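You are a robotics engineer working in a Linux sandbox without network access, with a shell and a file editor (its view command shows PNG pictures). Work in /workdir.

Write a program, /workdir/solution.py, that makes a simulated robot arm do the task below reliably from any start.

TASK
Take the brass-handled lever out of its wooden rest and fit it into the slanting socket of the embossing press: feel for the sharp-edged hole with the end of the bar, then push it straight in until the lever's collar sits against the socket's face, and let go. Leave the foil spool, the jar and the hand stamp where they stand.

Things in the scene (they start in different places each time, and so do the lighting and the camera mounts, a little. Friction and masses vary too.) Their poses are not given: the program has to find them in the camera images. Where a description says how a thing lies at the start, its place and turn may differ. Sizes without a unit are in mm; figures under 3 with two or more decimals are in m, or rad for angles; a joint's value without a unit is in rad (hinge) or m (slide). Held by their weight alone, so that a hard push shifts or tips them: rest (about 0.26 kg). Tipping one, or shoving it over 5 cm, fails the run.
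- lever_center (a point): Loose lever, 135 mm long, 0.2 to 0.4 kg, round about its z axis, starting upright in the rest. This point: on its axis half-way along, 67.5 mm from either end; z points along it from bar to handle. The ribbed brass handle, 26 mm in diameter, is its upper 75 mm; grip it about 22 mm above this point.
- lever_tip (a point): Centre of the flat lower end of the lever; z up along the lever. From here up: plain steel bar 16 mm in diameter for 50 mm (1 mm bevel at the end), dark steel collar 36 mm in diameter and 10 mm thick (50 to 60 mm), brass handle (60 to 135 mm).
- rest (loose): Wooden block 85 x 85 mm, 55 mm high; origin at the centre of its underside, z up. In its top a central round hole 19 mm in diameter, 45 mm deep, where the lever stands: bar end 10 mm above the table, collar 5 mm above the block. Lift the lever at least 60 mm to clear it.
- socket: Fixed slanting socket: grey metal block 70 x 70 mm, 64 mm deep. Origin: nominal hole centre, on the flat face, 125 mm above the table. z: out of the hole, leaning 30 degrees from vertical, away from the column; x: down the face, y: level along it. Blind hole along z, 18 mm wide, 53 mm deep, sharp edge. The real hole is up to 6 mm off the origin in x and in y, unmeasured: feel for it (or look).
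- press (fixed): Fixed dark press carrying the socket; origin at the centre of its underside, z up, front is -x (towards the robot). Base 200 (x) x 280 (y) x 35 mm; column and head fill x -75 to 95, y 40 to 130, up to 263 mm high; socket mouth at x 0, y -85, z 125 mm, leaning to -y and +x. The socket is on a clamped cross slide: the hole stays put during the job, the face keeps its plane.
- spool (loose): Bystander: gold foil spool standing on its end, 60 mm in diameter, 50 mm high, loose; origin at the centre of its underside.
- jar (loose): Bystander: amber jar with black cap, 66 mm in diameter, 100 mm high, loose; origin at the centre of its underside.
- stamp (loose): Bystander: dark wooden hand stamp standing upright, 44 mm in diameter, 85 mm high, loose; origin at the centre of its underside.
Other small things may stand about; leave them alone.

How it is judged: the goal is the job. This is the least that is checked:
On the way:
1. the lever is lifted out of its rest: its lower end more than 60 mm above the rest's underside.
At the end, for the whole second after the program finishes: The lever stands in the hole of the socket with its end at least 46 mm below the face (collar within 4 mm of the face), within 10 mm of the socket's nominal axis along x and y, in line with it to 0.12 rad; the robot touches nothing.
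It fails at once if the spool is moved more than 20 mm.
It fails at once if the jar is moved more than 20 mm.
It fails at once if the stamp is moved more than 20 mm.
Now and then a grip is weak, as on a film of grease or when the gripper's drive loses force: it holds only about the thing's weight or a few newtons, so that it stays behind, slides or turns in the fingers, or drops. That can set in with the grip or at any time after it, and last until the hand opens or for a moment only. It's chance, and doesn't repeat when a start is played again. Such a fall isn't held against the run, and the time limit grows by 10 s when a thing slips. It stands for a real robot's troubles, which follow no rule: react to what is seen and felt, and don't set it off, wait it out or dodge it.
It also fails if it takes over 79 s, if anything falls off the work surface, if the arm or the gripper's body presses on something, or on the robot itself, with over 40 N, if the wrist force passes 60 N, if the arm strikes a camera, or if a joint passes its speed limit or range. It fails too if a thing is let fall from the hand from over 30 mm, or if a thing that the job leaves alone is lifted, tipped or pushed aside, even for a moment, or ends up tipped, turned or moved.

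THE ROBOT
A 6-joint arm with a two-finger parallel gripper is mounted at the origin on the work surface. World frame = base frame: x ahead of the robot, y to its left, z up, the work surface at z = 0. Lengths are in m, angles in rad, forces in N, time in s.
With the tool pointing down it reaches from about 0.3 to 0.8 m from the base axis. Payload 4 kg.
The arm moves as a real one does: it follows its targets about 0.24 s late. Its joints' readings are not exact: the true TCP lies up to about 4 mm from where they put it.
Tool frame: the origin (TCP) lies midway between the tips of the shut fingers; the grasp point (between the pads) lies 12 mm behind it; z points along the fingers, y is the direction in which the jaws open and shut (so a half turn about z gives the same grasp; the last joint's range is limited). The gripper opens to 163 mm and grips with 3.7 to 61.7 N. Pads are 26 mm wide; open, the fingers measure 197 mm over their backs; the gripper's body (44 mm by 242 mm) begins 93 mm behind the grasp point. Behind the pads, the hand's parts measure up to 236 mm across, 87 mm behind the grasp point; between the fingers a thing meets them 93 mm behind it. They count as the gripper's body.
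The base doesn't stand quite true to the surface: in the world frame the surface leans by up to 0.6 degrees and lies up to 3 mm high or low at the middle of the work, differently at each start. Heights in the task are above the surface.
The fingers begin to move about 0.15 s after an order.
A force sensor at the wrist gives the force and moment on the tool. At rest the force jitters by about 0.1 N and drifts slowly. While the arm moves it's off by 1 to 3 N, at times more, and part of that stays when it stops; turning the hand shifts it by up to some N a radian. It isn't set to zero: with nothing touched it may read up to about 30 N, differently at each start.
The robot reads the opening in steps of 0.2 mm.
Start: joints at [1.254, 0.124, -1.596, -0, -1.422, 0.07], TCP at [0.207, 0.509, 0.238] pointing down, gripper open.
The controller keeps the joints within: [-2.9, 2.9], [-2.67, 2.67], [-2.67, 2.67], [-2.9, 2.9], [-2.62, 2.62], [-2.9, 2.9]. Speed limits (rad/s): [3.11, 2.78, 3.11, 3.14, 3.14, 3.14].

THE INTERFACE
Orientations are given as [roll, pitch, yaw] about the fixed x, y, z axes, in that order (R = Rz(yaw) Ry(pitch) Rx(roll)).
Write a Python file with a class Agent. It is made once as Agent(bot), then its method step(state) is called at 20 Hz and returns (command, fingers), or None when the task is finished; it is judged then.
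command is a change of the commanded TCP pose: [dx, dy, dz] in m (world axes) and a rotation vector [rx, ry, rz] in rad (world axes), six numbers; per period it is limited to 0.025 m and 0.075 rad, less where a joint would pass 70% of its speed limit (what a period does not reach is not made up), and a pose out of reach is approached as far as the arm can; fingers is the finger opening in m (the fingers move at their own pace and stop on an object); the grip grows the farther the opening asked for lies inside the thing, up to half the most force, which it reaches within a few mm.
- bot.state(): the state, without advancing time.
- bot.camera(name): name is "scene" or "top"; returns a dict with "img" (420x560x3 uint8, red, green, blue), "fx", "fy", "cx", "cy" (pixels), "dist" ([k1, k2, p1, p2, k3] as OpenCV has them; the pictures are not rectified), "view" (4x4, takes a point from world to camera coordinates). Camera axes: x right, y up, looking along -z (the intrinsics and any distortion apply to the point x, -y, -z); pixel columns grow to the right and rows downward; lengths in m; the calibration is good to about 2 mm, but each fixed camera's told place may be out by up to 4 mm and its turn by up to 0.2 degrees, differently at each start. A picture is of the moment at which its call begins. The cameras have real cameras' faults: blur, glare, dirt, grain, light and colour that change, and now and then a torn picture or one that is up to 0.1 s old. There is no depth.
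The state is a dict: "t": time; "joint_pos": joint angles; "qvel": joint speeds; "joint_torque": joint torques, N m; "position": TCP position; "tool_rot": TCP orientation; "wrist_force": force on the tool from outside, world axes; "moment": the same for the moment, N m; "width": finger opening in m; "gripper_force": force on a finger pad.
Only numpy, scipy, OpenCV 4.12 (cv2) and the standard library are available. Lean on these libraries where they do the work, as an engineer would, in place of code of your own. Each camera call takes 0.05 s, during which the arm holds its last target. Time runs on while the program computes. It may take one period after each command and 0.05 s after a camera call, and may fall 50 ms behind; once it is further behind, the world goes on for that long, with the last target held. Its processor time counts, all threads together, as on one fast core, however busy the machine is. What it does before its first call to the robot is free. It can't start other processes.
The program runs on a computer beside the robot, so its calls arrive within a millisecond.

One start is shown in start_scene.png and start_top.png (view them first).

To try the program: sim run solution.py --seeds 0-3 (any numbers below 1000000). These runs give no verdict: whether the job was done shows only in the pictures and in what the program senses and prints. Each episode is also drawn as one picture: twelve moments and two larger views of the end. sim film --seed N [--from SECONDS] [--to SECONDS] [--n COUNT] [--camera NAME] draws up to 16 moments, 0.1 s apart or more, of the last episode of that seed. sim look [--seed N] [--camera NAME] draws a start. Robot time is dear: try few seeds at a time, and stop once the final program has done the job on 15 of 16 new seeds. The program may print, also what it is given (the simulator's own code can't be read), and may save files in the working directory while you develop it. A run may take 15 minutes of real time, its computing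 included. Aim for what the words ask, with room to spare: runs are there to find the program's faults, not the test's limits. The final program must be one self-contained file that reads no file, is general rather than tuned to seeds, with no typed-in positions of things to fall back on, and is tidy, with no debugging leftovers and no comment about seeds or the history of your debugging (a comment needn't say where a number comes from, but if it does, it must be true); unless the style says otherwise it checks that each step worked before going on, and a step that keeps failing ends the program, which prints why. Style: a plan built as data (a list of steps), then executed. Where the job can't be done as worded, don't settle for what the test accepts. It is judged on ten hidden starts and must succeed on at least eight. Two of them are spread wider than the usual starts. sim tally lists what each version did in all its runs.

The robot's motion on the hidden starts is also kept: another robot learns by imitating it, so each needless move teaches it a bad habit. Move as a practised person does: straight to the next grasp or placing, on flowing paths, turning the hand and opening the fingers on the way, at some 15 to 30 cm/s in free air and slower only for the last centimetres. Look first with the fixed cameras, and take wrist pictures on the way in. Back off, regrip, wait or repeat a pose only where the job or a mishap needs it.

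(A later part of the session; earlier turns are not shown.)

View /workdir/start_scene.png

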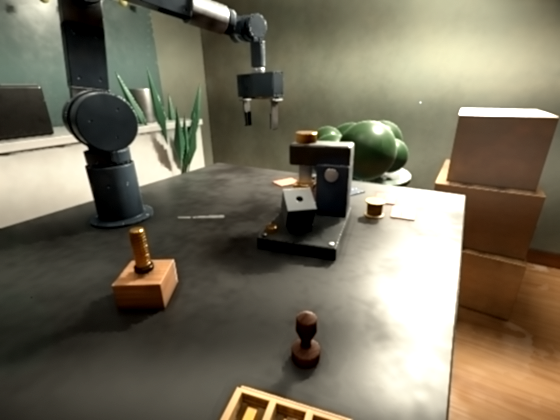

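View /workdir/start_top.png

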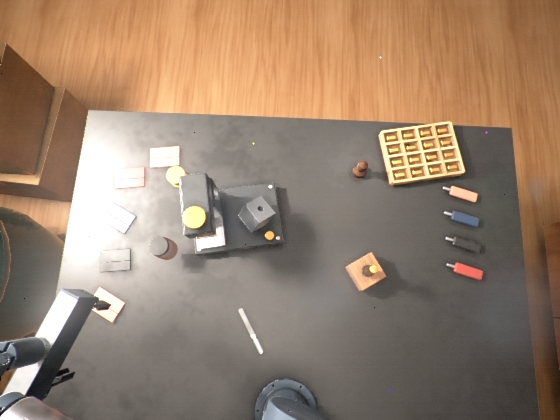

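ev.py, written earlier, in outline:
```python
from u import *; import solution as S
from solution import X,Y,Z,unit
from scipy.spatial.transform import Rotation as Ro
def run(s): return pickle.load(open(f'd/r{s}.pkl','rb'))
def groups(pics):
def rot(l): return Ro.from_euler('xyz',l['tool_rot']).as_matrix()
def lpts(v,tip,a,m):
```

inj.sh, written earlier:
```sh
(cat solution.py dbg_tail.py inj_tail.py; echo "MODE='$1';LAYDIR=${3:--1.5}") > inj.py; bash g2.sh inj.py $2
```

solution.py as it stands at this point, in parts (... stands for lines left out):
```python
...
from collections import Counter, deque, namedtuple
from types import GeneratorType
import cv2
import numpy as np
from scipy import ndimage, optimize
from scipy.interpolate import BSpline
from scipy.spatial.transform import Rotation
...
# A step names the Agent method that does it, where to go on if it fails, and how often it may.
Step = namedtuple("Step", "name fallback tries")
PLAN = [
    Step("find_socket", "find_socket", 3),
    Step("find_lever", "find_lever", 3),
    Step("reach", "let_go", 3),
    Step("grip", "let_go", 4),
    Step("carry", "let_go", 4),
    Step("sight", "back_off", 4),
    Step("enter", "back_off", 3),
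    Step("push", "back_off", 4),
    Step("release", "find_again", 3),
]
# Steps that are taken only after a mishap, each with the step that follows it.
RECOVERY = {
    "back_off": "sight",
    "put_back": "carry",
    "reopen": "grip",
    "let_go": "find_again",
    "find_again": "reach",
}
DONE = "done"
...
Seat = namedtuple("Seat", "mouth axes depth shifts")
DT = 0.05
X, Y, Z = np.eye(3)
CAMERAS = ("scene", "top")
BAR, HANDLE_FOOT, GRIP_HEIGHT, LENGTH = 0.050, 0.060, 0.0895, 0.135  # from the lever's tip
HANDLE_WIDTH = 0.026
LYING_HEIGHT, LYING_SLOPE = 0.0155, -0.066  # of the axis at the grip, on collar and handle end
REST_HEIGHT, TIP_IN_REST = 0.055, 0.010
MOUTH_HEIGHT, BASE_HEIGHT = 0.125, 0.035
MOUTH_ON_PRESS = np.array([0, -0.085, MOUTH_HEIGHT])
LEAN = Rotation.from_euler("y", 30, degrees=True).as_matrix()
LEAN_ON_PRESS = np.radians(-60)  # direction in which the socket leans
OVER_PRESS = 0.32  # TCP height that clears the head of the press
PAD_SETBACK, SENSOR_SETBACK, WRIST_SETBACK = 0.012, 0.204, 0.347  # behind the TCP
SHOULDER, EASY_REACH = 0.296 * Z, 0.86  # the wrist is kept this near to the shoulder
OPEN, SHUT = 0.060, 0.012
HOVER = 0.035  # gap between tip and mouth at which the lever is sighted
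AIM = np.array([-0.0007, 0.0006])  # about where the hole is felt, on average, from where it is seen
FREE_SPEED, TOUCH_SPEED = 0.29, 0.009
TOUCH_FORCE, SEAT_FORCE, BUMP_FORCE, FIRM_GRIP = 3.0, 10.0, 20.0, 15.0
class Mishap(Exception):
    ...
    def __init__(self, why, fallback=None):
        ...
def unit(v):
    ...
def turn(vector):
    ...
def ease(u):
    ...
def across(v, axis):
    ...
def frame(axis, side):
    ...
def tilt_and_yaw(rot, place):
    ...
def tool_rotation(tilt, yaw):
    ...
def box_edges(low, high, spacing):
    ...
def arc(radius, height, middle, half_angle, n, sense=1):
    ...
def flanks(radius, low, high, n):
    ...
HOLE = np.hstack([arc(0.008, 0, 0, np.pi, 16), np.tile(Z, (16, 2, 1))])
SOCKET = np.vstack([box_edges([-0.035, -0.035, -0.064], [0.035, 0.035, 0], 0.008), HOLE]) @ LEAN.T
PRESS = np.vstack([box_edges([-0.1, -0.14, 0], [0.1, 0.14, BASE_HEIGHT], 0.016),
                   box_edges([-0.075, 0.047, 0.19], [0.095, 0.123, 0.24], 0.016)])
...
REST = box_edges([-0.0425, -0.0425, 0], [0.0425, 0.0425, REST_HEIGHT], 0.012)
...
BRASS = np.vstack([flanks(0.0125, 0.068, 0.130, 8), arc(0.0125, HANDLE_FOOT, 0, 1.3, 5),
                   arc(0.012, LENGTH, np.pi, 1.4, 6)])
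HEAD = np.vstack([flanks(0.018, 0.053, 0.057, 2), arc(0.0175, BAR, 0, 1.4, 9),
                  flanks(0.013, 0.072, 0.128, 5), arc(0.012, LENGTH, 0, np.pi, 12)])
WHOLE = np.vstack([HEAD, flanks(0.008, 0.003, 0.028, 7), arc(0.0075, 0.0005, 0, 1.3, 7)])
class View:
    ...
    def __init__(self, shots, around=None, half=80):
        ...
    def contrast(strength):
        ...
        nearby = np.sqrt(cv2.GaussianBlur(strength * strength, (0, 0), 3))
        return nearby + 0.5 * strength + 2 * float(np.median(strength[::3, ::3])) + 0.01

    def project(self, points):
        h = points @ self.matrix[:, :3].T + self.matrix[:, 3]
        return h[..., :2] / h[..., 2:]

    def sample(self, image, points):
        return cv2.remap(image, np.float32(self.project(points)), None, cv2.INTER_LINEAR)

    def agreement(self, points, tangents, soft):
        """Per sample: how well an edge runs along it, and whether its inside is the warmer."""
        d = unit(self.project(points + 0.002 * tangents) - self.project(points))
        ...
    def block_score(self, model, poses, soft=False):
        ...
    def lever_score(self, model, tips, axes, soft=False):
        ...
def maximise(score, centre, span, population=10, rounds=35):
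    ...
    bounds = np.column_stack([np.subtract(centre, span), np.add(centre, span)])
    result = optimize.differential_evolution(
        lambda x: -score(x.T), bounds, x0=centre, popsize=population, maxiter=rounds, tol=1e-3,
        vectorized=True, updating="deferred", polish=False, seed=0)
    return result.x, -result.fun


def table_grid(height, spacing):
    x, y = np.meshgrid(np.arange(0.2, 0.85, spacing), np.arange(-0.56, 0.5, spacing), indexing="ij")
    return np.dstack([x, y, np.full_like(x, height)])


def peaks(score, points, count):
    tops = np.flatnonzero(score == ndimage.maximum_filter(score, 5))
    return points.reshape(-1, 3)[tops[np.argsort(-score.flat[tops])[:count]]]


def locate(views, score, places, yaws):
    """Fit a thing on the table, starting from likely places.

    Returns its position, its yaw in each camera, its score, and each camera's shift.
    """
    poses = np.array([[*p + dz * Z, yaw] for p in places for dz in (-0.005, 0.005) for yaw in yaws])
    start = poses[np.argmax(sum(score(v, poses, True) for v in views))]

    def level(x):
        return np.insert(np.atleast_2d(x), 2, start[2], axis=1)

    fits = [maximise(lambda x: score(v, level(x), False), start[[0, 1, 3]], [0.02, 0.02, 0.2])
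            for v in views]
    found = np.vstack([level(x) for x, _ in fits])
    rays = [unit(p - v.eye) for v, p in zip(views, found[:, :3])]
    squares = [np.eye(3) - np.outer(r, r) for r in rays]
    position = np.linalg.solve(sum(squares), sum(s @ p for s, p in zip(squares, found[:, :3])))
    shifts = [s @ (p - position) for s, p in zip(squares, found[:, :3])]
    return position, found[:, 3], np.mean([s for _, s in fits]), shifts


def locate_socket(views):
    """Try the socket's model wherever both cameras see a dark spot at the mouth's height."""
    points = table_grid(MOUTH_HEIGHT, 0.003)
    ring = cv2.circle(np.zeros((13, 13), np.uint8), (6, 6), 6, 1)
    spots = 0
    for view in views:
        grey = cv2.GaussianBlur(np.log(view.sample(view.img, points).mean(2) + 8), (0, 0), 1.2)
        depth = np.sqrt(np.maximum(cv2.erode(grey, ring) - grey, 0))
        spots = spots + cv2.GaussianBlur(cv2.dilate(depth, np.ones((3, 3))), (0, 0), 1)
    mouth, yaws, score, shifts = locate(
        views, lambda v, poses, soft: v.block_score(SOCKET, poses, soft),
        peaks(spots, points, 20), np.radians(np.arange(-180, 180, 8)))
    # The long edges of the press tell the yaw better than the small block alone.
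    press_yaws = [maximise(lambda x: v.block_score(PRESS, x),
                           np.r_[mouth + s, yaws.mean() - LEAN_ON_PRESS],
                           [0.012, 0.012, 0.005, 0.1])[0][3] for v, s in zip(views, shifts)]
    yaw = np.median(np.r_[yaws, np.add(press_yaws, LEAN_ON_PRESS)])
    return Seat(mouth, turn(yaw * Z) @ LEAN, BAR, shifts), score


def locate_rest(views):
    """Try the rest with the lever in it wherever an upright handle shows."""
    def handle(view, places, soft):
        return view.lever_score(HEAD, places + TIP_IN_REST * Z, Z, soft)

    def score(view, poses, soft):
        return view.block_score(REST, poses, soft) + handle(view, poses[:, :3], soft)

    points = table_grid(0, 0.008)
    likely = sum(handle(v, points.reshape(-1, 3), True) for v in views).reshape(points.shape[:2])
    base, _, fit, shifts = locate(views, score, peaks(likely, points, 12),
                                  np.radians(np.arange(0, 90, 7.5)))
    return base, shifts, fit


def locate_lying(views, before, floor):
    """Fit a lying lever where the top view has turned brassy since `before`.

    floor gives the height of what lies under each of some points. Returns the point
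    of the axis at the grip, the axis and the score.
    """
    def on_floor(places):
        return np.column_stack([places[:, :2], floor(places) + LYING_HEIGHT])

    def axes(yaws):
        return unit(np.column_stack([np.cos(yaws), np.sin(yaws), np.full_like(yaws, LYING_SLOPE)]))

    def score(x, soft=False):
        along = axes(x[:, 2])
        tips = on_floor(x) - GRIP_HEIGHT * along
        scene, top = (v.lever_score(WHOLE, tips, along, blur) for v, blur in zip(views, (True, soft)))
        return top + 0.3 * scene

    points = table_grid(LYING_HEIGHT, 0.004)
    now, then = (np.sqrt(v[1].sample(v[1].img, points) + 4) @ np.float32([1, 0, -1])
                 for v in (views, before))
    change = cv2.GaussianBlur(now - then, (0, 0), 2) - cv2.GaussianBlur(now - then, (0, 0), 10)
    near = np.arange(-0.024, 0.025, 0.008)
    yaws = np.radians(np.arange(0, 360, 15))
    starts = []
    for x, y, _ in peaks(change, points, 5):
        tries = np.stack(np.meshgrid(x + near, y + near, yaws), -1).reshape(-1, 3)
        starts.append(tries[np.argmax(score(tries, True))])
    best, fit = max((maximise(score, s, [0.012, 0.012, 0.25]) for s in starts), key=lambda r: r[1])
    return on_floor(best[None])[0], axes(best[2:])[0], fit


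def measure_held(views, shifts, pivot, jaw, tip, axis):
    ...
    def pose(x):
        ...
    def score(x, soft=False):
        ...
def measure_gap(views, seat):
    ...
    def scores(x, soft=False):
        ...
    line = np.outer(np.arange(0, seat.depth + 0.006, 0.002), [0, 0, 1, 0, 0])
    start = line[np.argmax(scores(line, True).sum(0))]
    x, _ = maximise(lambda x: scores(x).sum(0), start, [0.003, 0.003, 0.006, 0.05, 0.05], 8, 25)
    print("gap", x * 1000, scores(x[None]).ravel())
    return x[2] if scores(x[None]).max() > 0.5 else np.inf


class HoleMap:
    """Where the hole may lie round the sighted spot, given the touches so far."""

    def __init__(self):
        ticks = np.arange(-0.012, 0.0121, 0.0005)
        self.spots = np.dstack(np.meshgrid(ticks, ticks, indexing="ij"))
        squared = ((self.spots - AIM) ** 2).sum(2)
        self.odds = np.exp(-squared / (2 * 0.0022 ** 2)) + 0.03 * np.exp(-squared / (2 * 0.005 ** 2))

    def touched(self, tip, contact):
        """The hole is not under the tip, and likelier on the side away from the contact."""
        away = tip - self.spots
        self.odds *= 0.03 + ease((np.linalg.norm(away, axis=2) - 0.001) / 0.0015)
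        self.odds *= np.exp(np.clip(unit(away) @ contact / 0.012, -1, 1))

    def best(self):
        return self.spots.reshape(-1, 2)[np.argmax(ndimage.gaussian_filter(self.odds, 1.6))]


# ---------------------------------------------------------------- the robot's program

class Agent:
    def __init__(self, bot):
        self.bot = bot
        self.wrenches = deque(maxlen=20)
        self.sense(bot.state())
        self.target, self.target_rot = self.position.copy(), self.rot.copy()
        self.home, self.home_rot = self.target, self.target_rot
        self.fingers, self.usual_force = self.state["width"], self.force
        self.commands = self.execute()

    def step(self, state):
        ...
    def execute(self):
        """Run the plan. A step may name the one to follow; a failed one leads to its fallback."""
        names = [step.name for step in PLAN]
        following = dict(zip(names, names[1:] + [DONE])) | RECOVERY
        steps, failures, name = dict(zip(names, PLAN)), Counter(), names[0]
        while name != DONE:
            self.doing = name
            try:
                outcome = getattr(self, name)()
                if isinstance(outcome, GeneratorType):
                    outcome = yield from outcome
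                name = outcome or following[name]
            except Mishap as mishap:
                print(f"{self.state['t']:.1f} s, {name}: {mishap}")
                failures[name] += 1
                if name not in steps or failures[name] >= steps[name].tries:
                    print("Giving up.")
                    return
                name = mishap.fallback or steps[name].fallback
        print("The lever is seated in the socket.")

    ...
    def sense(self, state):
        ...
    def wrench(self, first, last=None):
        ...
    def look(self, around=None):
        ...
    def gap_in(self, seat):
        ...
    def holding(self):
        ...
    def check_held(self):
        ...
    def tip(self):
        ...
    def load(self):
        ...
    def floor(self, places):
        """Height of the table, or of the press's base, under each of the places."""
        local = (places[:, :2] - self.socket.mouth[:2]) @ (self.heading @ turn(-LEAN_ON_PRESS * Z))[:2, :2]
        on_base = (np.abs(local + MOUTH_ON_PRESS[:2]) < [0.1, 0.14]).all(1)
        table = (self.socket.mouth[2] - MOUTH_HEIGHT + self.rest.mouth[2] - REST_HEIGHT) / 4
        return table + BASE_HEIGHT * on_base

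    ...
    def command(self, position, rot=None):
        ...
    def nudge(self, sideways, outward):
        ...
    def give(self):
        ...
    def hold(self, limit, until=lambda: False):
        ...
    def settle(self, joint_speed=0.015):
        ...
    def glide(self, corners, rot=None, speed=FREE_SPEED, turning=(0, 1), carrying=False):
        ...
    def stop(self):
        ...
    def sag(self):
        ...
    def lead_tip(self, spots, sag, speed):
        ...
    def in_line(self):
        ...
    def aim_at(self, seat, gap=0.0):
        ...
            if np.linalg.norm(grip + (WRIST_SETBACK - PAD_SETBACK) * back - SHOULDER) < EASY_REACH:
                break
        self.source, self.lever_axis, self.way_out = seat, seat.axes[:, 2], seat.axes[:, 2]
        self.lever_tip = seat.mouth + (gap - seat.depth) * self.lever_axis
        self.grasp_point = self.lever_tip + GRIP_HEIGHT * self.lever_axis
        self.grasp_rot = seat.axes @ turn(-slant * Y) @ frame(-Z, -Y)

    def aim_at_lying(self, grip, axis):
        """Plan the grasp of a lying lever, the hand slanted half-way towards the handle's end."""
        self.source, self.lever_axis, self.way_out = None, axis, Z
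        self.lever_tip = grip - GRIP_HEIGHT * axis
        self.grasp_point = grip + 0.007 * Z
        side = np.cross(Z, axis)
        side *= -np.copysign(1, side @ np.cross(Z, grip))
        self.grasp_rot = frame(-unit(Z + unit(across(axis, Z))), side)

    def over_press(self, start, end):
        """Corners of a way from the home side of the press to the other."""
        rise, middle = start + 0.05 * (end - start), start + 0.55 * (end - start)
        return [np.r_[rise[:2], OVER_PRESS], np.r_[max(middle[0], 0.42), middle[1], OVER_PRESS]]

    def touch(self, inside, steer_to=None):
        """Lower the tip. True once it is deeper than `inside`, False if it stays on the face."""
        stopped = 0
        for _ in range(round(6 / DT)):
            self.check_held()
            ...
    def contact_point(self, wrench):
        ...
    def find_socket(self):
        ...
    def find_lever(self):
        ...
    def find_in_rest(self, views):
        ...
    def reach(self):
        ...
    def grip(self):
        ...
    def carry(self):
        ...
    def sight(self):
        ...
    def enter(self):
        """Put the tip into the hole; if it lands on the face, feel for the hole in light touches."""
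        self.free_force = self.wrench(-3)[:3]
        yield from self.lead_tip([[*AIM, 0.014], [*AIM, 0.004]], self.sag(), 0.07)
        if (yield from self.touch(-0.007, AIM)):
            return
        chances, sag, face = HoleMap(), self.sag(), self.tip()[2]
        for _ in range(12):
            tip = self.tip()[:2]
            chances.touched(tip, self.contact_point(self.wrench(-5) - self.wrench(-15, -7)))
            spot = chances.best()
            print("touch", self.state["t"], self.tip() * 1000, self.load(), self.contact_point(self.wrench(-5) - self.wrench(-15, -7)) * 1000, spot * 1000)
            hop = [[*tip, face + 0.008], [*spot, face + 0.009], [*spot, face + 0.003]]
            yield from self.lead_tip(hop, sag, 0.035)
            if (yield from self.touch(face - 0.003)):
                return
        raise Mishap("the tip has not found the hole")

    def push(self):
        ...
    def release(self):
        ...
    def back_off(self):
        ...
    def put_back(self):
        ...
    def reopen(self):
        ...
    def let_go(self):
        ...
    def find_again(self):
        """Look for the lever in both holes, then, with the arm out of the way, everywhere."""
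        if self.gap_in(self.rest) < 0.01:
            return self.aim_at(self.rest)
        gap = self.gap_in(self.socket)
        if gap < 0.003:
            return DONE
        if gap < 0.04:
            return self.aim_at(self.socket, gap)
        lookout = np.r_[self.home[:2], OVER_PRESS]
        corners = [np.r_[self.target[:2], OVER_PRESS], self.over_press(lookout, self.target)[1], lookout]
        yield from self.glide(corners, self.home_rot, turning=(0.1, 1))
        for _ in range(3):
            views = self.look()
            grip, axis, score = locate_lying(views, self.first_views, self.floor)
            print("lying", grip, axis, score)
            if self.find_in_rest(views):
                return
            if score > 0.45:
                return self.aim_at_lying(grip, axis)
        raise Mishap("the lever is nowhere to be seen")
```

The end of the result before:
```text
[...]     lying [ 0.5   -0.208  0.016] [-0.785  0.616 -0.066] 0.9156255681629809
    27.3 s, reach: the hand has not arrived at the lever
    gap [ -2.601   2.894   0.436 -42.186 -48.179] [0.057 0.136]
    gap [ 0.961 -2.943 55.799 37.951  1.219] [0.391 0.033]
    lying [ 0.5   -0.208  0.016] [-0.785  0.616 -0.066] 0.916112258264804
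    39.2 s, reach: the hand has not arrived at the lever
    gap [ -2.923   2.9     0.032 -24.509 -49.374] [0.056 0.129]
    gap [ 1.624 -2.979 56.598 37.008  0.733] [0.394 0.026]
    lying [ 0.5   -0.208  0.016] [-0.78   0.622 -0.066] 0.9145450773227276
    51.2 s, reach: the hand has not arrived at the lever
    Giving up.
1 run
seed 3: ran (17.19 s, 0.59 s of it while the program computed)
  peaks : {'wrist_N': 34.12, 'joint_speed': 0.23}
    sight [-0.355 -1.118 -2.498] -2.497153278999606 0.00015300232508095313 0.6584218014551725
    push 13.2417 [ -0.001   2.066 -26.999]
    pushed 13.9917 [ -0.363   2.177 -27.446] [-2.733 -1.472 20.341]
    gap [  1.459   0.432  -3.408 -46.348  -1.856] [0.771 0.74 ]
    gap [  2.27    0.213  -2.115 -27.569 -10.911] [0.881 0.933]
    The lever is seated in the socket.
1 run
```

```bash
cd /workdir; python3 - <<'E'
t=open('solution.py').read()
i=t.index('    def aim_at_lying');j=t.index('    def over_press')
t=t[:i]+'''    def aim_at_lying(self, grip, axis):
        """Plan the grasp of a lying lever, the hand slanted towards the handle's end.

        Towards the robot's base it is slanted less, to keep the wrist from straightening.
        """
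        self.source, self.lever_axis, self.way_out = None, axis, Z
        self.lever_tip = grip - GRIP_HEIGHT * axis
        self.grasp_point = grip + 0.007 * Z
        outward, side = unit(across(grip, Z)), unit(np.cross(Z, axis))
        slant = np.radians(np.interp(axis @ outward, [-0.7, 0], [28, 45]))
        jaws = -side if axis @ outward > 0 else side
        self.grasp_rot = frame(turn(slant * side) @ -Z, jaws)

'''+t[j:]
open('solution.py','w').write(t)
E
bash inj.sh lay 7 2.6; python3 - <<'E'
from ev import *
log=run(7)[0]
for l in log[330::25]: print(l['tag'],round(l['t'],1),l['joint_pos'],(l['cp']-l['position'])*1e3)
E
```

```text
seed 7: ran (58.93 s, 1.32 s of it while the program computed)
  peaks : {'wrist_N': 13.25, 'joint_speed': 0.37}
    15.9 s, carry: laid
    gap [-2.583  2.963 -5.77  -9.855 -3.319] [0.059 0.208]
    gap [ 0.471 -2.99  55.909 49.878 -5.715] [0.386 0.071]
    lying [ 0.5   -0.208  0.016] [-0.782  0.62  -0.066] 0.9143036029913346
    sight [ 2.146 -0.75  -1.877] -1.985264340201972 -0.017643446768853554 0.5673536770710478
    touch 33.6417 [-0.512  0.392  3.528] [ 1.297 -2.221 14.323] [-1.323 -3.623] [-0.5  3. ]
    touch 34.8417 [-1.238  2.744  3.746] [-0.002 -1.492  8.396] [1.707 1.558] [-3.   0.5]
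    touch 36.1417 [-3.125 -0.121  3.681] [ 1.256 -1.464 11.621] [4.047 1.793] [1.5 1.5]
    touch 37.8917 [1.832 2.251 3.509] [-1.351  0.447 11.746] [3.112 2.993] [-1. -2.]
    touch 39.3917 [-1.024 -2.47   3.574] [ 1.785 -1.152 12.016] [4.608 1.311] [-4.  2.]
    touch 40.7417 [-4.875  2.193  3.843] [ 0.595 -1.227  7.647] [5.927 5.83 ] [-4.5 -2. ]
    touch 41.9417 [-5.477 -1.982  3.752] [-0.207 -0.438  8.279] [ 1.702 -1.399] [-3.5 -3. ]
    touch 43.3417 [-3.268 -3.369  3.617] [-0.323 -2.122 13.056] [6.274 0.31 ] [-6.  0.]
    touch 44.7417 [-6.613  0.008  3.787] [ 1.359 -1.723 10.778] [8.092 4.123] [-8.5 -2. ]
    touch 46.0417 [-8.954 -2.104  3.771] [-0.224 -0.491 12.677] [8.6   4.289] [-12.   -2.5]
    touch 47.4417 [-13.039  -1.873   3.849] [ 0.477 -0.116  9.656] [ 5.37  -3.054] [-10.5   0.5]
    touch 48.7917 [-11.317   0.508   3.853] [-0.607 -1.842 10.882] [ 7.504 -3.38 ] [-11.  -4.]
    50.1 s, enter: the tip has not found the hole
    sight [-3.826 -0.881 -3.466] -3.4409382351654116 0.01666751714433685 0.5269199774740905
    push 53.8 [-0.662  0.587 -7.368]
    pushed 55.65 [ -0.289   0.868 -49.507] [-0.99  -1.826 11.187]
    gap [-1.735  0.06  -2.367 14.373 14.737] [0.718 0.588]
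    gap [ 2.88  -0.03   1.915 48.784 -2.244] [0.64  0.708]
    The lever is seated in the socket.
1 run
let_go 17.3 [-0.01 -0.64 -2.67 -1.2  -0.58 -1.66] [-27.8    2.58  -8.77]
find_again 19.2 [ 0.39 -0.76 -2.55 -0.97 -1.04 -1.71] [-9.9  82.46 29.94]
find_again 20.4 [ 1.   -0.29 -1.94 -0.35 -1.55 -0.66] [-30.    83.25  18.36]
reach 22.5 [ 1.26  0.1  -1.46  0.   -1.57  0.07] [ 5.72 -9.09  3.24]
reach 23.7 [ 0.88 -0.25 -1.82 -0.11 -1.57  0.13] [ 39.4  -74.9    0.91]
reach 25.0 [ 0.17 -0.44 -2.1  -0.31 -1.22  0.6 ] [ 20.7  -78.7  -21.81]
reach 26.2 [-0.21 -0.01 -2.32 -0.53 -0.43  0.9 ] [  1.87   1.03 -20.82]
carry 27.5 [-0.21  0.03 -2.33 -0.58 -0.39  0.95] [ 4.62  0.31 24.17]
carry 28.7 [-0.2  -0.17 -2.27 -0.4  -0.63  0.6 ] [ 0.18 -1.8  23.85]
carry 30.0 [-0.1  -0.1  -2.04 -0.52 -0.91 -0.59] [31.03  7.87 21.5 ]
carry 31.2 [ 0.13  0.25 -1.62 -0.64 -1.18 -1.53] [ 9.32 20.34 -7.06]
enter 32.9 [ 0.18  0.3  -1.61 -0.66 -1.19 -1.51] [ 0.15  8.6  -9.44]
enter 34.1 [ 0.2   0.32 -1.62 -0.65 -1.17 -1.49] [ 4.49 -1.21  7.27]
enter 35.4 [ 0.2   0.32 -1.61 -0.64 -1.18 -1.5 ] [-0.65  0.85  4.54]
enter 36.6 [ 0.2   0.31 -1.62 -0.65 -1.18 -1.49] [ 4.78 -4.57  5.47]
enter 37.9 [ 0.2   0.32 -1.62 -0.65 -1.17 -1.49] [0.42 1.72 0.71]
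enter 39.1 [ 0.2   0.31 -1.63 -0.65 -1.17 -1.49] [1.66 2.11 1.52]
enter 40.4 [ 0.2   0.32 -1.62 -0.64 -1.18 -1.49] [1.65 1.01 1.38]
enter 41.6 [ 0.2   0.31 -1.63 -0.64 -1.18 -1.49] [ 1.35 -0.55  1.69]
enter 42.9 [ 0.2   0.31 -1.63 -0.64 -1.18 -1.49] [1.44 1.63 0.43]
enter 44.1 [ 0.2   0.31 -1.63 -0.64 -1.18 -1.49] [2.34 2.69 1.33]
enter 45.4 [ 0.21  0.31 -1.62 -0.64 -1.19 -1.49] [0.04 1.16 3.58]
enter 46.6 [ 0.21  0.3  -1.63 -0.64 -1.19 -1.49] [0.91 1.53 5.32]
enter 47.9 [ 0.22  0.3  -1.63 -0.64 -1.19 -1.48] [ 4.5  -2.81  7.07]
enter 49.1 [ 0.21  0.31 -1.62 -0.64 -1.19 -1.48] [ 1.57 -1.76  6.38]
back_off 50.4 [ 0.21  0.3  -1.64 -0.64 -1.19 -1.48] [ 2.64 -1.27  7.17]
enter 52.0 [ 0.19  0.29 -1.6  -0.63 -1.21 -1.53] [ 4.62  0.23 -9.12]
enter 53.3 [ 0.2   0.32 -1.63 -0.67 -1.17 -1.47] [1.29 0.99 0.9 ]
push 54.5 [ 0.23  0.34 -1.66 -0.68 -1.14 -1.42] [-0.21  4.85 -6.11]
release 56.1 [ 0.24  0.35 -1.68 -0.69 -1.13 -1.38] [0.88 1.39 0.58]
```

```bash
cd /workdir; python3 - <<'E'
import re
t=open('solution.py').read()
def rep(a,b):
    global t
    assert t.count(a)==1,a
    t=t.replace(a,b)
def between(a,b,new):
    global t
    i=t.index(a);j=t.index(b,i);t=t[:i]+new+t[j:]
t=re.sub(r'(?m)^ *print\("(gap|socket|rest|sight|touch|push|pushed|lying)".*\n','',t)
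rep("            self.doing = name\n","")
rep('Step("carry", "let_go", 4)','Step("carry", "carry", 4)')
between("class HoleMap","    def best(self)",'''class HoleMap:
    """Where on the face the hole may lie, given a first guess and the touches so far."""

    def __init__(self, guess):
        ticks = np.arange(-0.011, 0.0111, 0.0005)
        self.spots = guess + np.dstack(np.meshgrid(ticks, ticks, indexing="ij"))
        off = np.linalg.norm(self.spots - guess, axis=2)
        self.odds = np.exp(-(off / 0.003) ** 2) + 0.03 * np.exp(-(off / 0.007) ** 2)
        self.touches = 0

    def touched(self, tip, contact):
        """The hole is not under the tip, and likelier on the side away from the contact.

        The contact points share one error, so each further one counts for less.
        """
        self.touches += 1
        away = tip - self.spots
        self.odds *= 0.03 + ease((np.linalg.norm(away, axis=2) - 0.001) / 0.0015)
        self.odds *= np.exp(np.clip(unit(away) @ contact / 0.012, -1, 1) / np.sqrt(self.touches))

''')
between("        chances, sag, face =","            tip = self.tip()[:2]",'''        # A tip that meets the face early or late was misjudged along the scene camera's sight line.
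        sag, face = self.sag(), self.tip()[2]
        eye = (self.first_views[0].eye - self.seat.mouth) @ self.seat.axes
        chances = HoleMap(AIM + np.clip(0.7 * face * eye[:2] / eye[2], -0.004, 0.004))
        for _ in range(16 if self.failures["enter"] else 7):
''')
rep('''        steps, failures, name = dict(zip(names, PLAN)), Counter(), names[0]''','''        steps, name = dict(zip(names, PLAN)), names[0]''')
rep("                failures[name] += 1","                self.failures[name] += 1")
rep("or failures[name] >=","or self.failures[name] >=")
rep("        self.commands = self.execute()","        self.failures = Counter()\n        self.commands = self.execute()")
rep('print("Giving up.")','print(f"Giving up: {name} does not succeed.")')
between("    found = np.vstack","def locate_socket",'''    found, scores = np.vstack([level(x) for x, _ in fits]), np.array([s for _, s in fits])
    sees = scores > 0.5 * scores.max()
    rays = [unit(p - v.eye) for v, p in zip(views, found[:, :3])]
    squares = [good * (np.eye(3) - np.outer(r, r)) for good, r in zip(sees, rays)]
    # Where the sight lines meet. The nominal height decides if only one camera sees the thing.
    nominal = 1e-3 * np.outer(Z, Z)
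    position = np.linalg.solve(sum(squares) + nominal, nominal @ places[0]
                               + sum(s @ p for s, p in zip(squares, found[:, :3])))
    shifts = [s @ (p - position) for s, p in zip(squares, found[:, :3])]
    return position, found[sees, 3], scores[sees].mean(), shifts


''')
rep("Returns its position, its yaw in each camera, its score","Returns its position, its yaw in each camera that sees it, its score")
rep("peaks(likely, points, 12)","peaks(likely, points, 25)")
rep('''        local = (places[:, :2] - self.socket.mouth[:2]) @ (self.heading @ turn(-LEAN_ON_PRESS * Z))[:2, :2]
''','''        press_axes = self.heading @ turn(-LEAN_ON_PRESS * Z)
        local = (places[:, :2] - self.socket.mouth[:2]) @ press_axes[:2, :2]
''')
open('solution.py','w').write(t)
E
cat > ev9.py <<'E'
from ev import *
import time
np.set_printoptions(precision=1)
for s in list(range(24))+list(range(24,36)):
    if s<24: d=load(s);sh=[d[n][:3] for n in S.CAMERAS]
    else: sh=groups(run(s)[1])[0][2]
    t=time.time();V=[S.View(x) for x in sh];k,sc=S.locate_socket(V);b,_,f=S.locate_rest(V);t=time.time()-t
    u=V[0].project(b+.06*Z)[0];out=[]
    for edge in (u+8,u+60):   # push the rest to, then past, the picture's border
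        n=int(edge);c=[dict(x,img=np.ascontiguousarray(np.pad(x['img'][:,n:],((0,0),(0,n),(0,0)),'edge')),cx=x['cx']-n) for x in sh[0]]
        b2,_,f2=S.locate_rest([S.View(c),V[1]]);out+=[(b2-b)*1e3,round(f2,2)]
    print(s,round(sc,2),round(f,2),round(t,2),*out,'null lying %.2f'%S.locate_lying(V,[V[0],S.View([dict(x,img=x['img']*0+90) for x in sh[1]])],lambda p:0*p[:,0])[2])
G=groups(run(7)[1]);V=[S.View(x) for x in G[3][2]];print(G[3][0],S.locate_rest(V)[::2])
E
python3 ev9.py
```

```text
0 0.52 1.4 0.55 [ 2.5  0.8 -4.1] 1.4 [-69.7 339.9  -4.1] 0.96 null lying 0.62
1 0.57 1.35 0.5 [0.5 2.6 4.4] 1.19 [305.4 -15.3  -0.6] 0.55 null lying 0.59
2 0.54 1.3 0.43 [0.5 0.7 0.2] 1.23 [0.5 0.7 0.2] 1.23 null lying 0.63
3 0.58 1.25 0.44 [-0.8  0.1  2.9] 1.23 [-0.8  0.3  2.9] 1.23 null lying 0.68
4 0.54 1.3 0.43 [-0.2 -2.5 -5. ] 1.16 [-0.2 -2.5 -5. ] 1.16 null lying 0.64
5 0.59 1.37 0.45 [-0.3  1.9  5.8] 1.35 [-0.4  2.1  5.8] 1.35 null lying 0.62
6 0.6 1.33 0.45 [-0.4 -2.  -2. ] 1.21 [ 16.5 313.5  -2. ] 0.88 null lying 0.55
7 0.64 1.43 0.42 [-0.5 -0.4  1.6] 1.49 [-0.4 -0.4  1.6] 1.48 null lying 0.66
8 0.62 1.42 0.44 [-0.7 -0.9  1.6] 1.44 [-0.7 -0.6  1.6] 1.44 null lying 0.68
9 0.52 1.18 0.46 [ 2.5  0.8 -4.9] 0.92 [ 213.9 -104.1    2.2] 0.41 null lying 0.49
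10 0.58 1.4 0.47 [-0.4 -1.7 -1.9] 1.29 [-0.6 -1.5 -1.9] 1.31 null lying 0.62
11 0.66 1.15 0.43 [-0.1  1.5  3.5] 0.95 [-38.1 177.1   3.5] 0.91 null lying 0.56
12 0.67 1.42 0.46 [-0.3 -0.1  0.5] 1.3 [-177.6  373.9    0.5] 1.29 null lying 0.57
13 0.54 1.27 0.44 [ 1.3  0.9 -1.9] 1.3 [ 1.3  0.9 -1.9] 1.3 null lying 0.63
14 0.57 1.08 0.46 [ 0.2  0.2 -0. ] 1.02 [ 0.2  0.2 -0. ] 1.02 null lying 0.68
15 0.63 1.47 0.44 [-0.9  4.3  8.8] 1.45 [-0.1  5.   8.8] 1.45 null lying 0.64
16 0.58 1.28 0.5 [-176.2  307.7   -2. ] 1.09 [-176.2  307.7   -2. ] 1.09 null lying 0.59
17 0.6 1.38 0.44 [-1.2  2.2  7.1] 1.37 [-1.2  2.2  7.1] 1.37 null lying 0.63
18 0.53 1.16 0.47 [-170.9  366.9    0.4] 1.1 [-170.9  366.9    0.4] 1.1 null lying 0.55
19 0.6 1.58 0.45 [1.1 2.7 0.6] 1.59 [1.  2.9 0.6] 1.6 null lying 0.66
20 0.61 1.33 0.44 [-0.1 -1.5 -3.2] 1.44 [-0.1 -1.7 -3.2] 1.44 null lying 0.62
21 0.6 1.5 0.45 [ 2.9  0.4 -6.1] 1.65 [ 2.9  0.4 -6.1] 1.65 null lying 0.62
22 0.62 1.53 0.44 [-0.2 -1.7 -1.6] 1.51 [-0.2 -1.7 -1.6] 1.51 null lying 0.56
23 0.6 1.4 0.44 [ 0.1 -3.7 -7.1] 1.41 [-0.  -3.6 -7.1] 1.41 null lying 0.64
24 0.62 1.6 0.44 [-1.   3.3  7.3] 1.59 [-1.1  3.4  7.3] 1.59 null lying 0.66
25 0.55 1.23 0.49 [-0.6  1.1  3.6] 1.07 [-0.6  1.1  3.6] 1.07 null lying 0.58
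26 0.63 1.37 0.46 [-3.  -1.3  4. ] 1.3 [-64.9 386.2   4. ] 0.83 null lying 0.72
27 0.6 1.33 0.48 [-0.5 -0.9 -0.4] 1.3 [-0.6 -0.9 -0.4] 1.32 null lying 0.61
28 0.61 1.11 0.49 [-0.6 -1.1  0.1] 1.23 [ 65.  434.2   0.1] 0.89 null lying 0.64
29 0.56 1.18 0.47 [-0.1  0.1  0.6] 1.15 [-41.9 353.3   0.6] 0.97 null lying 0.61
30 0.65 1.44 0.48 [-1.3 -0.9  2.4] 1.47 [-1.2 -0.8  2.4] 1.47 null lying 0.65
31 0.55 1.32 0.42 [ 1.1  1.9 -0.8] 1.32 [ 1.1  1.8 -0.8] 1.31 null lying 0.63
32 0.6 1.35 0.42 [ 1.9  2.  -1.9] 1.33 [ 1.9  2.1 -1.9] 1.33 null lying 0.73
33 0.64 1.5 0.45 [-0.1 -0.5 -1.7] 1.54 [-0.1 -0.5 -1.7] 1.54 null lying 0.66
34 0.64 1.44 0.44 [-1.3 -0.1  3. ] 1.47 [-1.3 -0.1  3. ] 1.47 null lying 0.63
35 0.63 1.33 0.42 [ 19.7 200.4   1.4] 1.16 [ 19.7 200.4   1.4] 1.16 null lying 0.67
find_again (array([ 0.7, -0.2, -0. ]), np.float64(0.5567598556781956))
```

```bash
cd /workdir; python3 - <<'E'
t=open('solution.py').read()
def rep(a,b):
    global t
    assert t.count(a)==1,a
    t=t.replace(a,b)
rep('''    def sample(self, image''','''    def covers(self, points):
        pixels = self.project(points)
        return ((pixels > 20) & (pixels < np.subtract(self.img.shape[1::-1], 20))).all(-1)

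    def sample(self, image''')
rep('''def table_grid(''','''def joint_score(views, score, poses):
    """Mean coarse score of each pose over the cameras that have it in their picture."""
    covered = np.array([v.covers(poses[:, :3]) for v in views])
    return (covered * [score(v, poses, True) for v in views]).sum(0) / np.maximum(covered.sum(0), 1)


def table_grid(''')
rep("np.argmax(sum(score(v, poses, True) for v in views))","np.argmax(joint_score(views, score, poses))")
rep("sees = scores > 0.5 * scores.max()","sees = np.array([v.covers(start[:3]) for v in views])")
rep("sum(handle(v, points.reshape(-1, 3), True) for v in views).reshape","joint_score(views, handle, points.reshape(-1, 3)).reshape")
rep('''    for x, y, _ in peaks(change, points, 5):
''','''    for x, y, _ in peaks(change, points, min(5, ndimage.label(change > 0.5 * change.max())[1] + 1)):
''')
rep("if score > 0.45:","if score > 0.55:")
open('solution.py','w').write(t)
t=open('ev9.py').read()
t=t.replace("np.ascontiguousarray(np.pad(x['img'][:,n:],((0,0),(0,n),(0,0)),'edge'))","np.ascontiguousarray(x['img'][:,n:])").replace("(u+8,u+60)","(max(u-22,0),u+8,u+60)").replace(",'null lying %.2f'%S.locate_lying(V,[V[0],S.View([dict(x,img=x['img']*0+90) for x in sh[1]])],lambda p:0*p[:,0])[2]","")
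t+="print(S.locate_lying(V,[S.View(x) for x in G[0][2]],lambda p:0*p[:,0]))"
open('ev9.py','w').write(t)
E
python3 ev9.py
```

```text
0 0.52 1.4 0.6 [-24.3 -14.6  -4.1] 0.73 [ 2.5  0.8 -4.1] 1.4 [ 2.5  0.8 -4.1] 1.4
1 0.57 1.35 0.45 [0.  0.1 0.1] 1.28 [0.4 2.3 4.4] 1.2 [0.4 2.3 4.4] 1.2
2 0.54 1.3 0.5 [-0. -0. -0.] 1.24 [0.5 0.7 0.2] 1.23 [0.5 0.7 0.2] 1.23
3 0.58 1.25 0.5 [ 0.  0. -0.] 1.18 [-0.8  0.3  2.9] 1.23 [-0.8  0.3  2.9] 1.23
4 0.31 1.3 0.56 [0.1 0.1 0. ] 1.24 [-0.2 -2.5 -5. ] 1.16 [-0.2 -2.5 -5. ] 1.16
5 0.59 1.37 0.47 [0.  0.1 0.1] 1.32 [-0.4  2.1  5.8] 1.35 [-0.4  2.1  5.8] 1.35
6 0.6 1.33 0.44 [ 0.  -0.  -0.1] 1.24 [-0.4 -2.  -2. ] 1.21 [-0.4 -2.  -2. ] 1.21
7 0.64 1.43 0.43 [-0.   0.   0.1] 1.29 [-0.4 -0.4  1.6] 1.48 [-0.4 -0.4  1.6] 1.48
8 0.62 1.42 0.44 [0.1 0.2 0.3] 1.29 [-0.7 -0.6  1.6] 1.44 [-0.7 -0.6  1.6] 1.44
9 0.52 1.18 0.44 [ 0.  0. -0.] 1.12 [ 2.5  0.7 -4.9] 0.93 [ 2.5  0.7 -4.9] 0.93
10 0.58 1.4 0.44 [ 0.1  0.2 -0. ] 1.31 [-0.6 -1.5 -1.9] 1.31 [-0.6 -1.5 -1.9] 1.31
11 0.66 1.15 0.41 [ 0.1  0.1 -0.1] 1.11 [0.3 1.8 3.5] 0.97 [-39.1 178.5   3.5] 0.94
12 0.67 1.42 0.44 [0.1 0.2 0.2] 1.36 [-0.3 -0.1  0.5] 1.3 [-177.6  374.1    0.5] 1.29
13 0.54 1.27 0.45 [-0. -0.  0.] 1.2 [ 1.3  0.9 -1.9] 1.3 [ 1.3  0.9 -1.9] 1.3
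14 0.57 1.08 0.44 [0.  0.1 0.2] 1.03 [ 0.2  0.2 -0. ] 1.02 [ 0.2  0.2 -0. ] 1.02
15 0.63 1.47 0.43 [-0.3  0.4  0.6] 1.33 [-0.1  5.   8.8] 1.45 [-0.1  5.   8.8] 1.45
16 0.58 1.28 0.41 [ 0.  -0.  -0.1] 1.23 [-2.1 -3.2 -2. ] 1.11 [-176.2  307.7   -2. ] 1.09
17 0.6 1.38 0.42 [ 0.1 -0.1 -0.4] 1.29 [-1.2  2.2  7.1] 1.37 [-1.2  2.2  7.1] 1.37
18 0.53 1.16 0.43 [0.4 0.6 0.2] 1.09 [-0.2  0.   0.4] 1.01 [-170.8  366.9    0.4] 1.09
19 0.6 1.58 0.46 [0.1 0.4 0.1] 1.45 [1.  2.9 0.6] 1.6 [1.  2.9 0.6] 1.6
20 0.61 1.33 0.44 [-0.1 -0.1  0.1] 1.27 [-0.1 -1.7 -3.2] 1.44 [-0.1 -1.7 -3.2] 1.44
21 0.6 1.5 0.41 [0.2 0.  0. ] 1.39 [ 2.9  0.4 -6.1] 1.65 [ 2.9  0.4 -6.1] 1.65
22 0.62 1.53 0.41 [ 0.1  0.1 -0. ] 1.41 [-0.2 -1.7 -1.6] 1.51 [-0.2 -1.7 -1.6] 1.51
23 0.6 1.4 0.46 [-0.1  0.1 -0.1] 1.32 [-0.  -3.6 -7.1] 1.41 [-0.  -3.6 -7.1] 1.41
24 0.62 1.6 0.45 [ 0.2  0.1 -0.3] 1.43 [-1.1  3.4  7.3] 1.59 [-1.1  3.4  7.3] 1.59
25 0.55 1.23 0.42 [-0.  -0.  -0.1] 1.16 [-0.6  1.1  3.6] 1.07 [-0.6  1.1  3.6] 1.07
26 0.63 1.37 0.43 [0.1 0.1 0. ] 1.32 [-3.  -1.3  4. ] 1.3 [-3.  -1.3  4. ] 1.3
27 0.6 1.33 0.41 [ 0.  0. -0.] 1.29 [-0.6 -0.9 -0.4] 1.32 [-0.6 -0.9 -0.4] 1.32
28 0.61 1.11 0.45 [ 0.1 -0.1 -0.3] 1.06 [-0.6 -1.1  0.1] 1.23 [-0.6 -1.1  0.1] 1.23
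29 0.56 1.18 0.41 [ 0.  0. -0.] 1.11 [-0.1  0.1  0.6] 1.15 [-0.1  0.1  0.6] 1.15
30 0.65 1.44 0.42 [-0.  -0.   0.1] 1.35 [-1.2 -0.8  2.4] 1.47 [-1.2 -0.8  2.4] 1.47
31 0.55 1.32 0.53 [0.1 0.3 0.1] 1.23 [ 1.1  1.8 -0.8] 1.31 [ 1.1  1.8 -0.8] 1.31
32 0.6 1.35 0.43 [-0.   0.   0.1] 1.12 [ 1.9  2.1 -1.9] 1.33 [ 1.9  2.1 -1.9] 1.33
33 0.64 1.5 0.43 [ 0.1  0.3 -0. ] 1.39 [-0.1 -0.5 -1.7] 1.54 [-0.1 -0.5 -1.7] 1.54
34 0.64 1.44 0.45 [ 0.1  0.  -0.1] 1.36 [-1.3 -0.1  3. ] 1.47 [-1.3 -0.1  3. ] 1.47
35 0.63 1.33 0.41 [0.1 0.1 0. ] 1.27 [0.5 1.2 1.4] 1.32 [ 20.9 200.1   1.4] 1.14
find_again (array([ 0.4, -0.5,  0. ]), np.float64(0.4901481040826883))
(array([ 0.5, -0.2,  0. ]), array([-0.8,  0.6, -0.1]), np.float64(0.9134281507021639))
```

```bash
cd /workdir; python3 - <<'E'
t=open('solution.py').read()
def rep(a,b):
    global t
    assert t.count(a)==1,a
    t=t.replace(a,b)
def between(a,b,new):
    global t
    i=t.index(a);j=t.index(b,i);t=t[:i]+new+t[j:]
between("def joint_score","def table_grid","")
rep("np.argmax(joint_score(views, score, poses))","np.argmax(sum(score(v, poses, True) for v in views))")
between("    found, scores = np.vstack","    # Where the sight",'''    found = np.vstack([level(x) for x, _ in fits])
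    rays = [unit(p - v.eye) for v, p in zip(views, found[:, :3])]
    squares = [np.eye(3) - np.outer(r, r) for r in rays]
''')
rep("The nominal height decides if only one camera sees the thing.","With a single camera the nominal height decides.")
rep("found[sees, 3], scores[sees].mean()","found[:, 3], np.mean([s for _, s in fits])")
rep("in each camera that sees it,","in each camera,")
rep("(pixels > 20) & (pixels < np.subtract(self.img.shape[1::-1], 20))","(pixels > 50) & (pixels < np.subtract(self.img.shape[1::-1], 50))")
rep("    def covers(self, points):\n",'    def covers(self, points):\n        """Whether the points lie well inside the picture."""\n')
between("    points = table_grid(0, 0.008)","def locate_lying",'''    scene, top = views
    points = table_grid(0, 0.008)
    likely = [handle(v, points.reshape(-1, 3), True).reshape(points.shape[:2]) for v in views]
    yaws = np.radians(np.arange(0, 90, 7.5))
    base, _, fit, shifts = locate(views, score, peaks(sum(likely), points, 20), yaws)
    if fit < 0.95:
        # It may stand at or beyond the border of the scene camera's picture.
        places = peaks(likely[1] * ~scene.covers(points), points, 40)
        lone_base, _, lone_fit, _ = locate([top], score, places, yaws)
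        if lone_fit > fit:
            return lone_base, np.zeros((2, 3)), lone_fit
    return base, shifts, fit


''')
open('solution.py','w').write(t)
E
sed -i 's/u+8,u+60/u+8,u+30/' ev9.py; python3 ev9.py
```

```text
0 0.52 1.4 0.55 [-0.   0.   0.1] 1.31 [ 2.5  0.8 -4.1] 1.4 [ 2.5  0.8 -4.1] 1.4
1 0.57 1.35 0.45 [0.  0.1 0.1] 1.28 [0.4 2.3 4.4] 1.2 [0.4 2.3 4.4] 1.2
2 0.54 1.3 0.46 [-0. -0. -0.] 1.24 [0.5 0.7 0.2] 1.23 [0.5 0.7 0.2] 1.23
3 0.58 1.25 0.44 [ 0.  0. -0.] 1.18 [-0.8  0.3  2.9] 1.23 [-0.8  0.3  2.9] 1.23
4 0.54 1.3 0.44 [0.1 0.1 0. ] 1.24 [-0.2 -2.5 -5. ] 1.16 [-0.2 -2.5 -5. ] 1.16
5 0.59 1.37 0.5 [0.  0.1 0.1] 1.32 [-0.4  2.1  5.8] 1.35 [-0.4  2.1  5.8] 1.35
6 0.6 1.33 0.46 [ 0.  -0.  -0.1] 1.24 [-0.4 -2.  -2. ] 1.21 [-0.4 -2.  -2. ] 1.21
7 0.64 1.43 0.48 [-0.   0.   0.1] 1.29 [-0.4 -0.4  1.6] 1.48 [-0.4 -0.4  1.6] 1.48
8 0.62 1.42 0.47 [0.1 0.2 0.3] 1.29 [-0.7 -0.6  1.6] 1.44 [-0.7 -0.6  1.6] 1.44
9 0.52 1.18 0.44 [ 0.  0. -0.] 1.12 [ 2.5  0.7 -4.9] 0.93 [ 2.5  0.7 -4.9] 0.93
10 0.58 1.4 0.44 [ 0.1  0.2 -0. ] 1.31 [-0.6 -1.5 -1.9] 1.31 [-0.6 -1.5 -1.9] 1.31
11 0.66 1.15 0.44 [ 0.1  0.1 -0.1] 1.11 [0.3 1.8 3.5] 0.97 [-39.1 178.5   3.5] 0.94
12 0.67 1.42 0.44 [0.1 0.2 0.2] 1.36 [-0.3 -0.1  0.5] 1.3 [-177.6  374.1    0.5] 1.29
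13 0.54 1.27 0.44 [-0. -0.  0.] 1.2 [ 1.3  0.9 -1.9] 1.3 [ 1.3  0.9 -1.9] 1.3
14 0.57 1.08 0.46 [0.  0.1 0.2] 1.03 [ 0.2  0.2 -0. ] 1.02 [ 0.2  0.2 -0. ] 1.02
15 0.63 1.47 0.44 [-0.3  0.4  0.6] 1.33 [-0.3  0.2  0.4] 0.97 [-0.1  5.   8.8] 1.45
16 0.58 1.28 0.44 [ 0.  -0.  -0.1] 1.23 [-176.2  307.7   -2. ] 1.09 [-176.2  307.7   -2. ] 1.09
17 0.6 1.38 0.42 [ 0.1 -0.1 -0.4] 1.29 [-1.2  2.2  7.1] 1.37 [-1.2  2.2  7.1] 1.37
18 0.53 1.16 0.45 [0.4 0.6 0.2] 1.09 [-0.2  0.   0.4] 1.01 [-170.8  366.9    0.4] 1.09
19 0.6 1.58 0.41 [0.1 0.4 0.1] 1.45 [0.1 0.6 0.6] 1.03 [1.  2.9 0.6] 1.6
20 0.61 1.33 0.44 [-0.1 -0.1  0.1] 1.27 [-0.1 -1.7 -3.2] 1.44 [-0.1 -1.7 -3.2] 1.44
21 0.6 1.5 0.45 [0.2 0.  0. ] 1.39 [0.2 0.2 0. ] 1.01 [ 2.9  0.4 -6.1] 1.65
22 0.62 1.53 0.44 [ 0.1  0.1 -0. ] 1.41 [-0.2 -1.7 -1.6] 1.51 [-0.2 -1.7 -1.6] 1.51
23 0.6 1.4 0.41 [-0.1  0.1 -0.1] 1.32 [-0.  -3.6 -7.1] 1.41 [-0.  -3.6 -7.1] 1.41
24 0.62 1.6 0.43 [ 0.2  0.1 -0.3] 1.43 [-0.   0.4  0.8] 1.03 [-1.1  3.4  7.3] 1.59
25 0.55 1.23 0.42 [-0.  -0.  -0.1] 1.16 [-0.6  1.1  3.6] 1.07 [-0.6  1.1  3.6] 1.07
26 0.63 1.37 0.42 [0.1 0.1 0. ] 1.32 [-3.  -1.3  4. ] 1.3 [-3.  -1.3  4. ] 1.3
27 0.6 1.33 0.48 [ 0.  0. -0.] 1.29 [-0.6 -0.9 -0.4] 1.32 [-0.6 -0.9 -0.4] 1.32
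28 0.61 1.11 0.48 [ 0.1 -0.1 -0.3] 1.06 [-0.6 -1.1  0.1] 1.23 [-0.6 -1.1  0.1] 1.23
29 0.56 1.18 0.48 [ 0.  0. -0.] 1.11 [-0.1  0.1  0.6] 1.15 [-0.1  0.1  0.6] 1.15
30 0.65 1.44 0.49 [-0.  -0.   0.1] 1.35 [-1.2 -0.8  2.4] 1.47 [-1.2 -0.8  2.4] 1.47
31 0.55 1.32 0.45 [0.1 0.3 0.1] 1.23 [ 1.1  1.8 -0.8] 1.31 [ 1.1  1.8 -0.8] 1.31
32 0.6 1.35 0.48 [-0.   0.   0.1] 1.12 [ 1.9  2.1 -1.9] 1.33 [ 1.9  2.1 -1.9] 1.33
33 0.64 1.5 0.48 [ 0.1  0.3 -0. ] 1.39 [-0.1 -0.5 -1.7] 1.54 [-0.1 -0.5 -1.7] 1.54
34 0.64 1.44 0.43 [ 0.1  0.  -0.1] 1.36 [-1.3 -0.1  3. ] 1.47 [-1.3 -0.1  3. ] 1.47
35 0.63 1.33 0.46 [0.1 0.1 0. ] 1.27 [0.5 1.2 1.4] 1.32 [ 20.9 200.1   1.4] 1.14
find_again (array([ 0.7, -0.2, -0. ]), np.float64(0.5567598556781956))
(array([ 0.5, -0.2,  0. ]), array([-0.8,  0.6, -0.1]), np.float64(0.9134281507021639))
```

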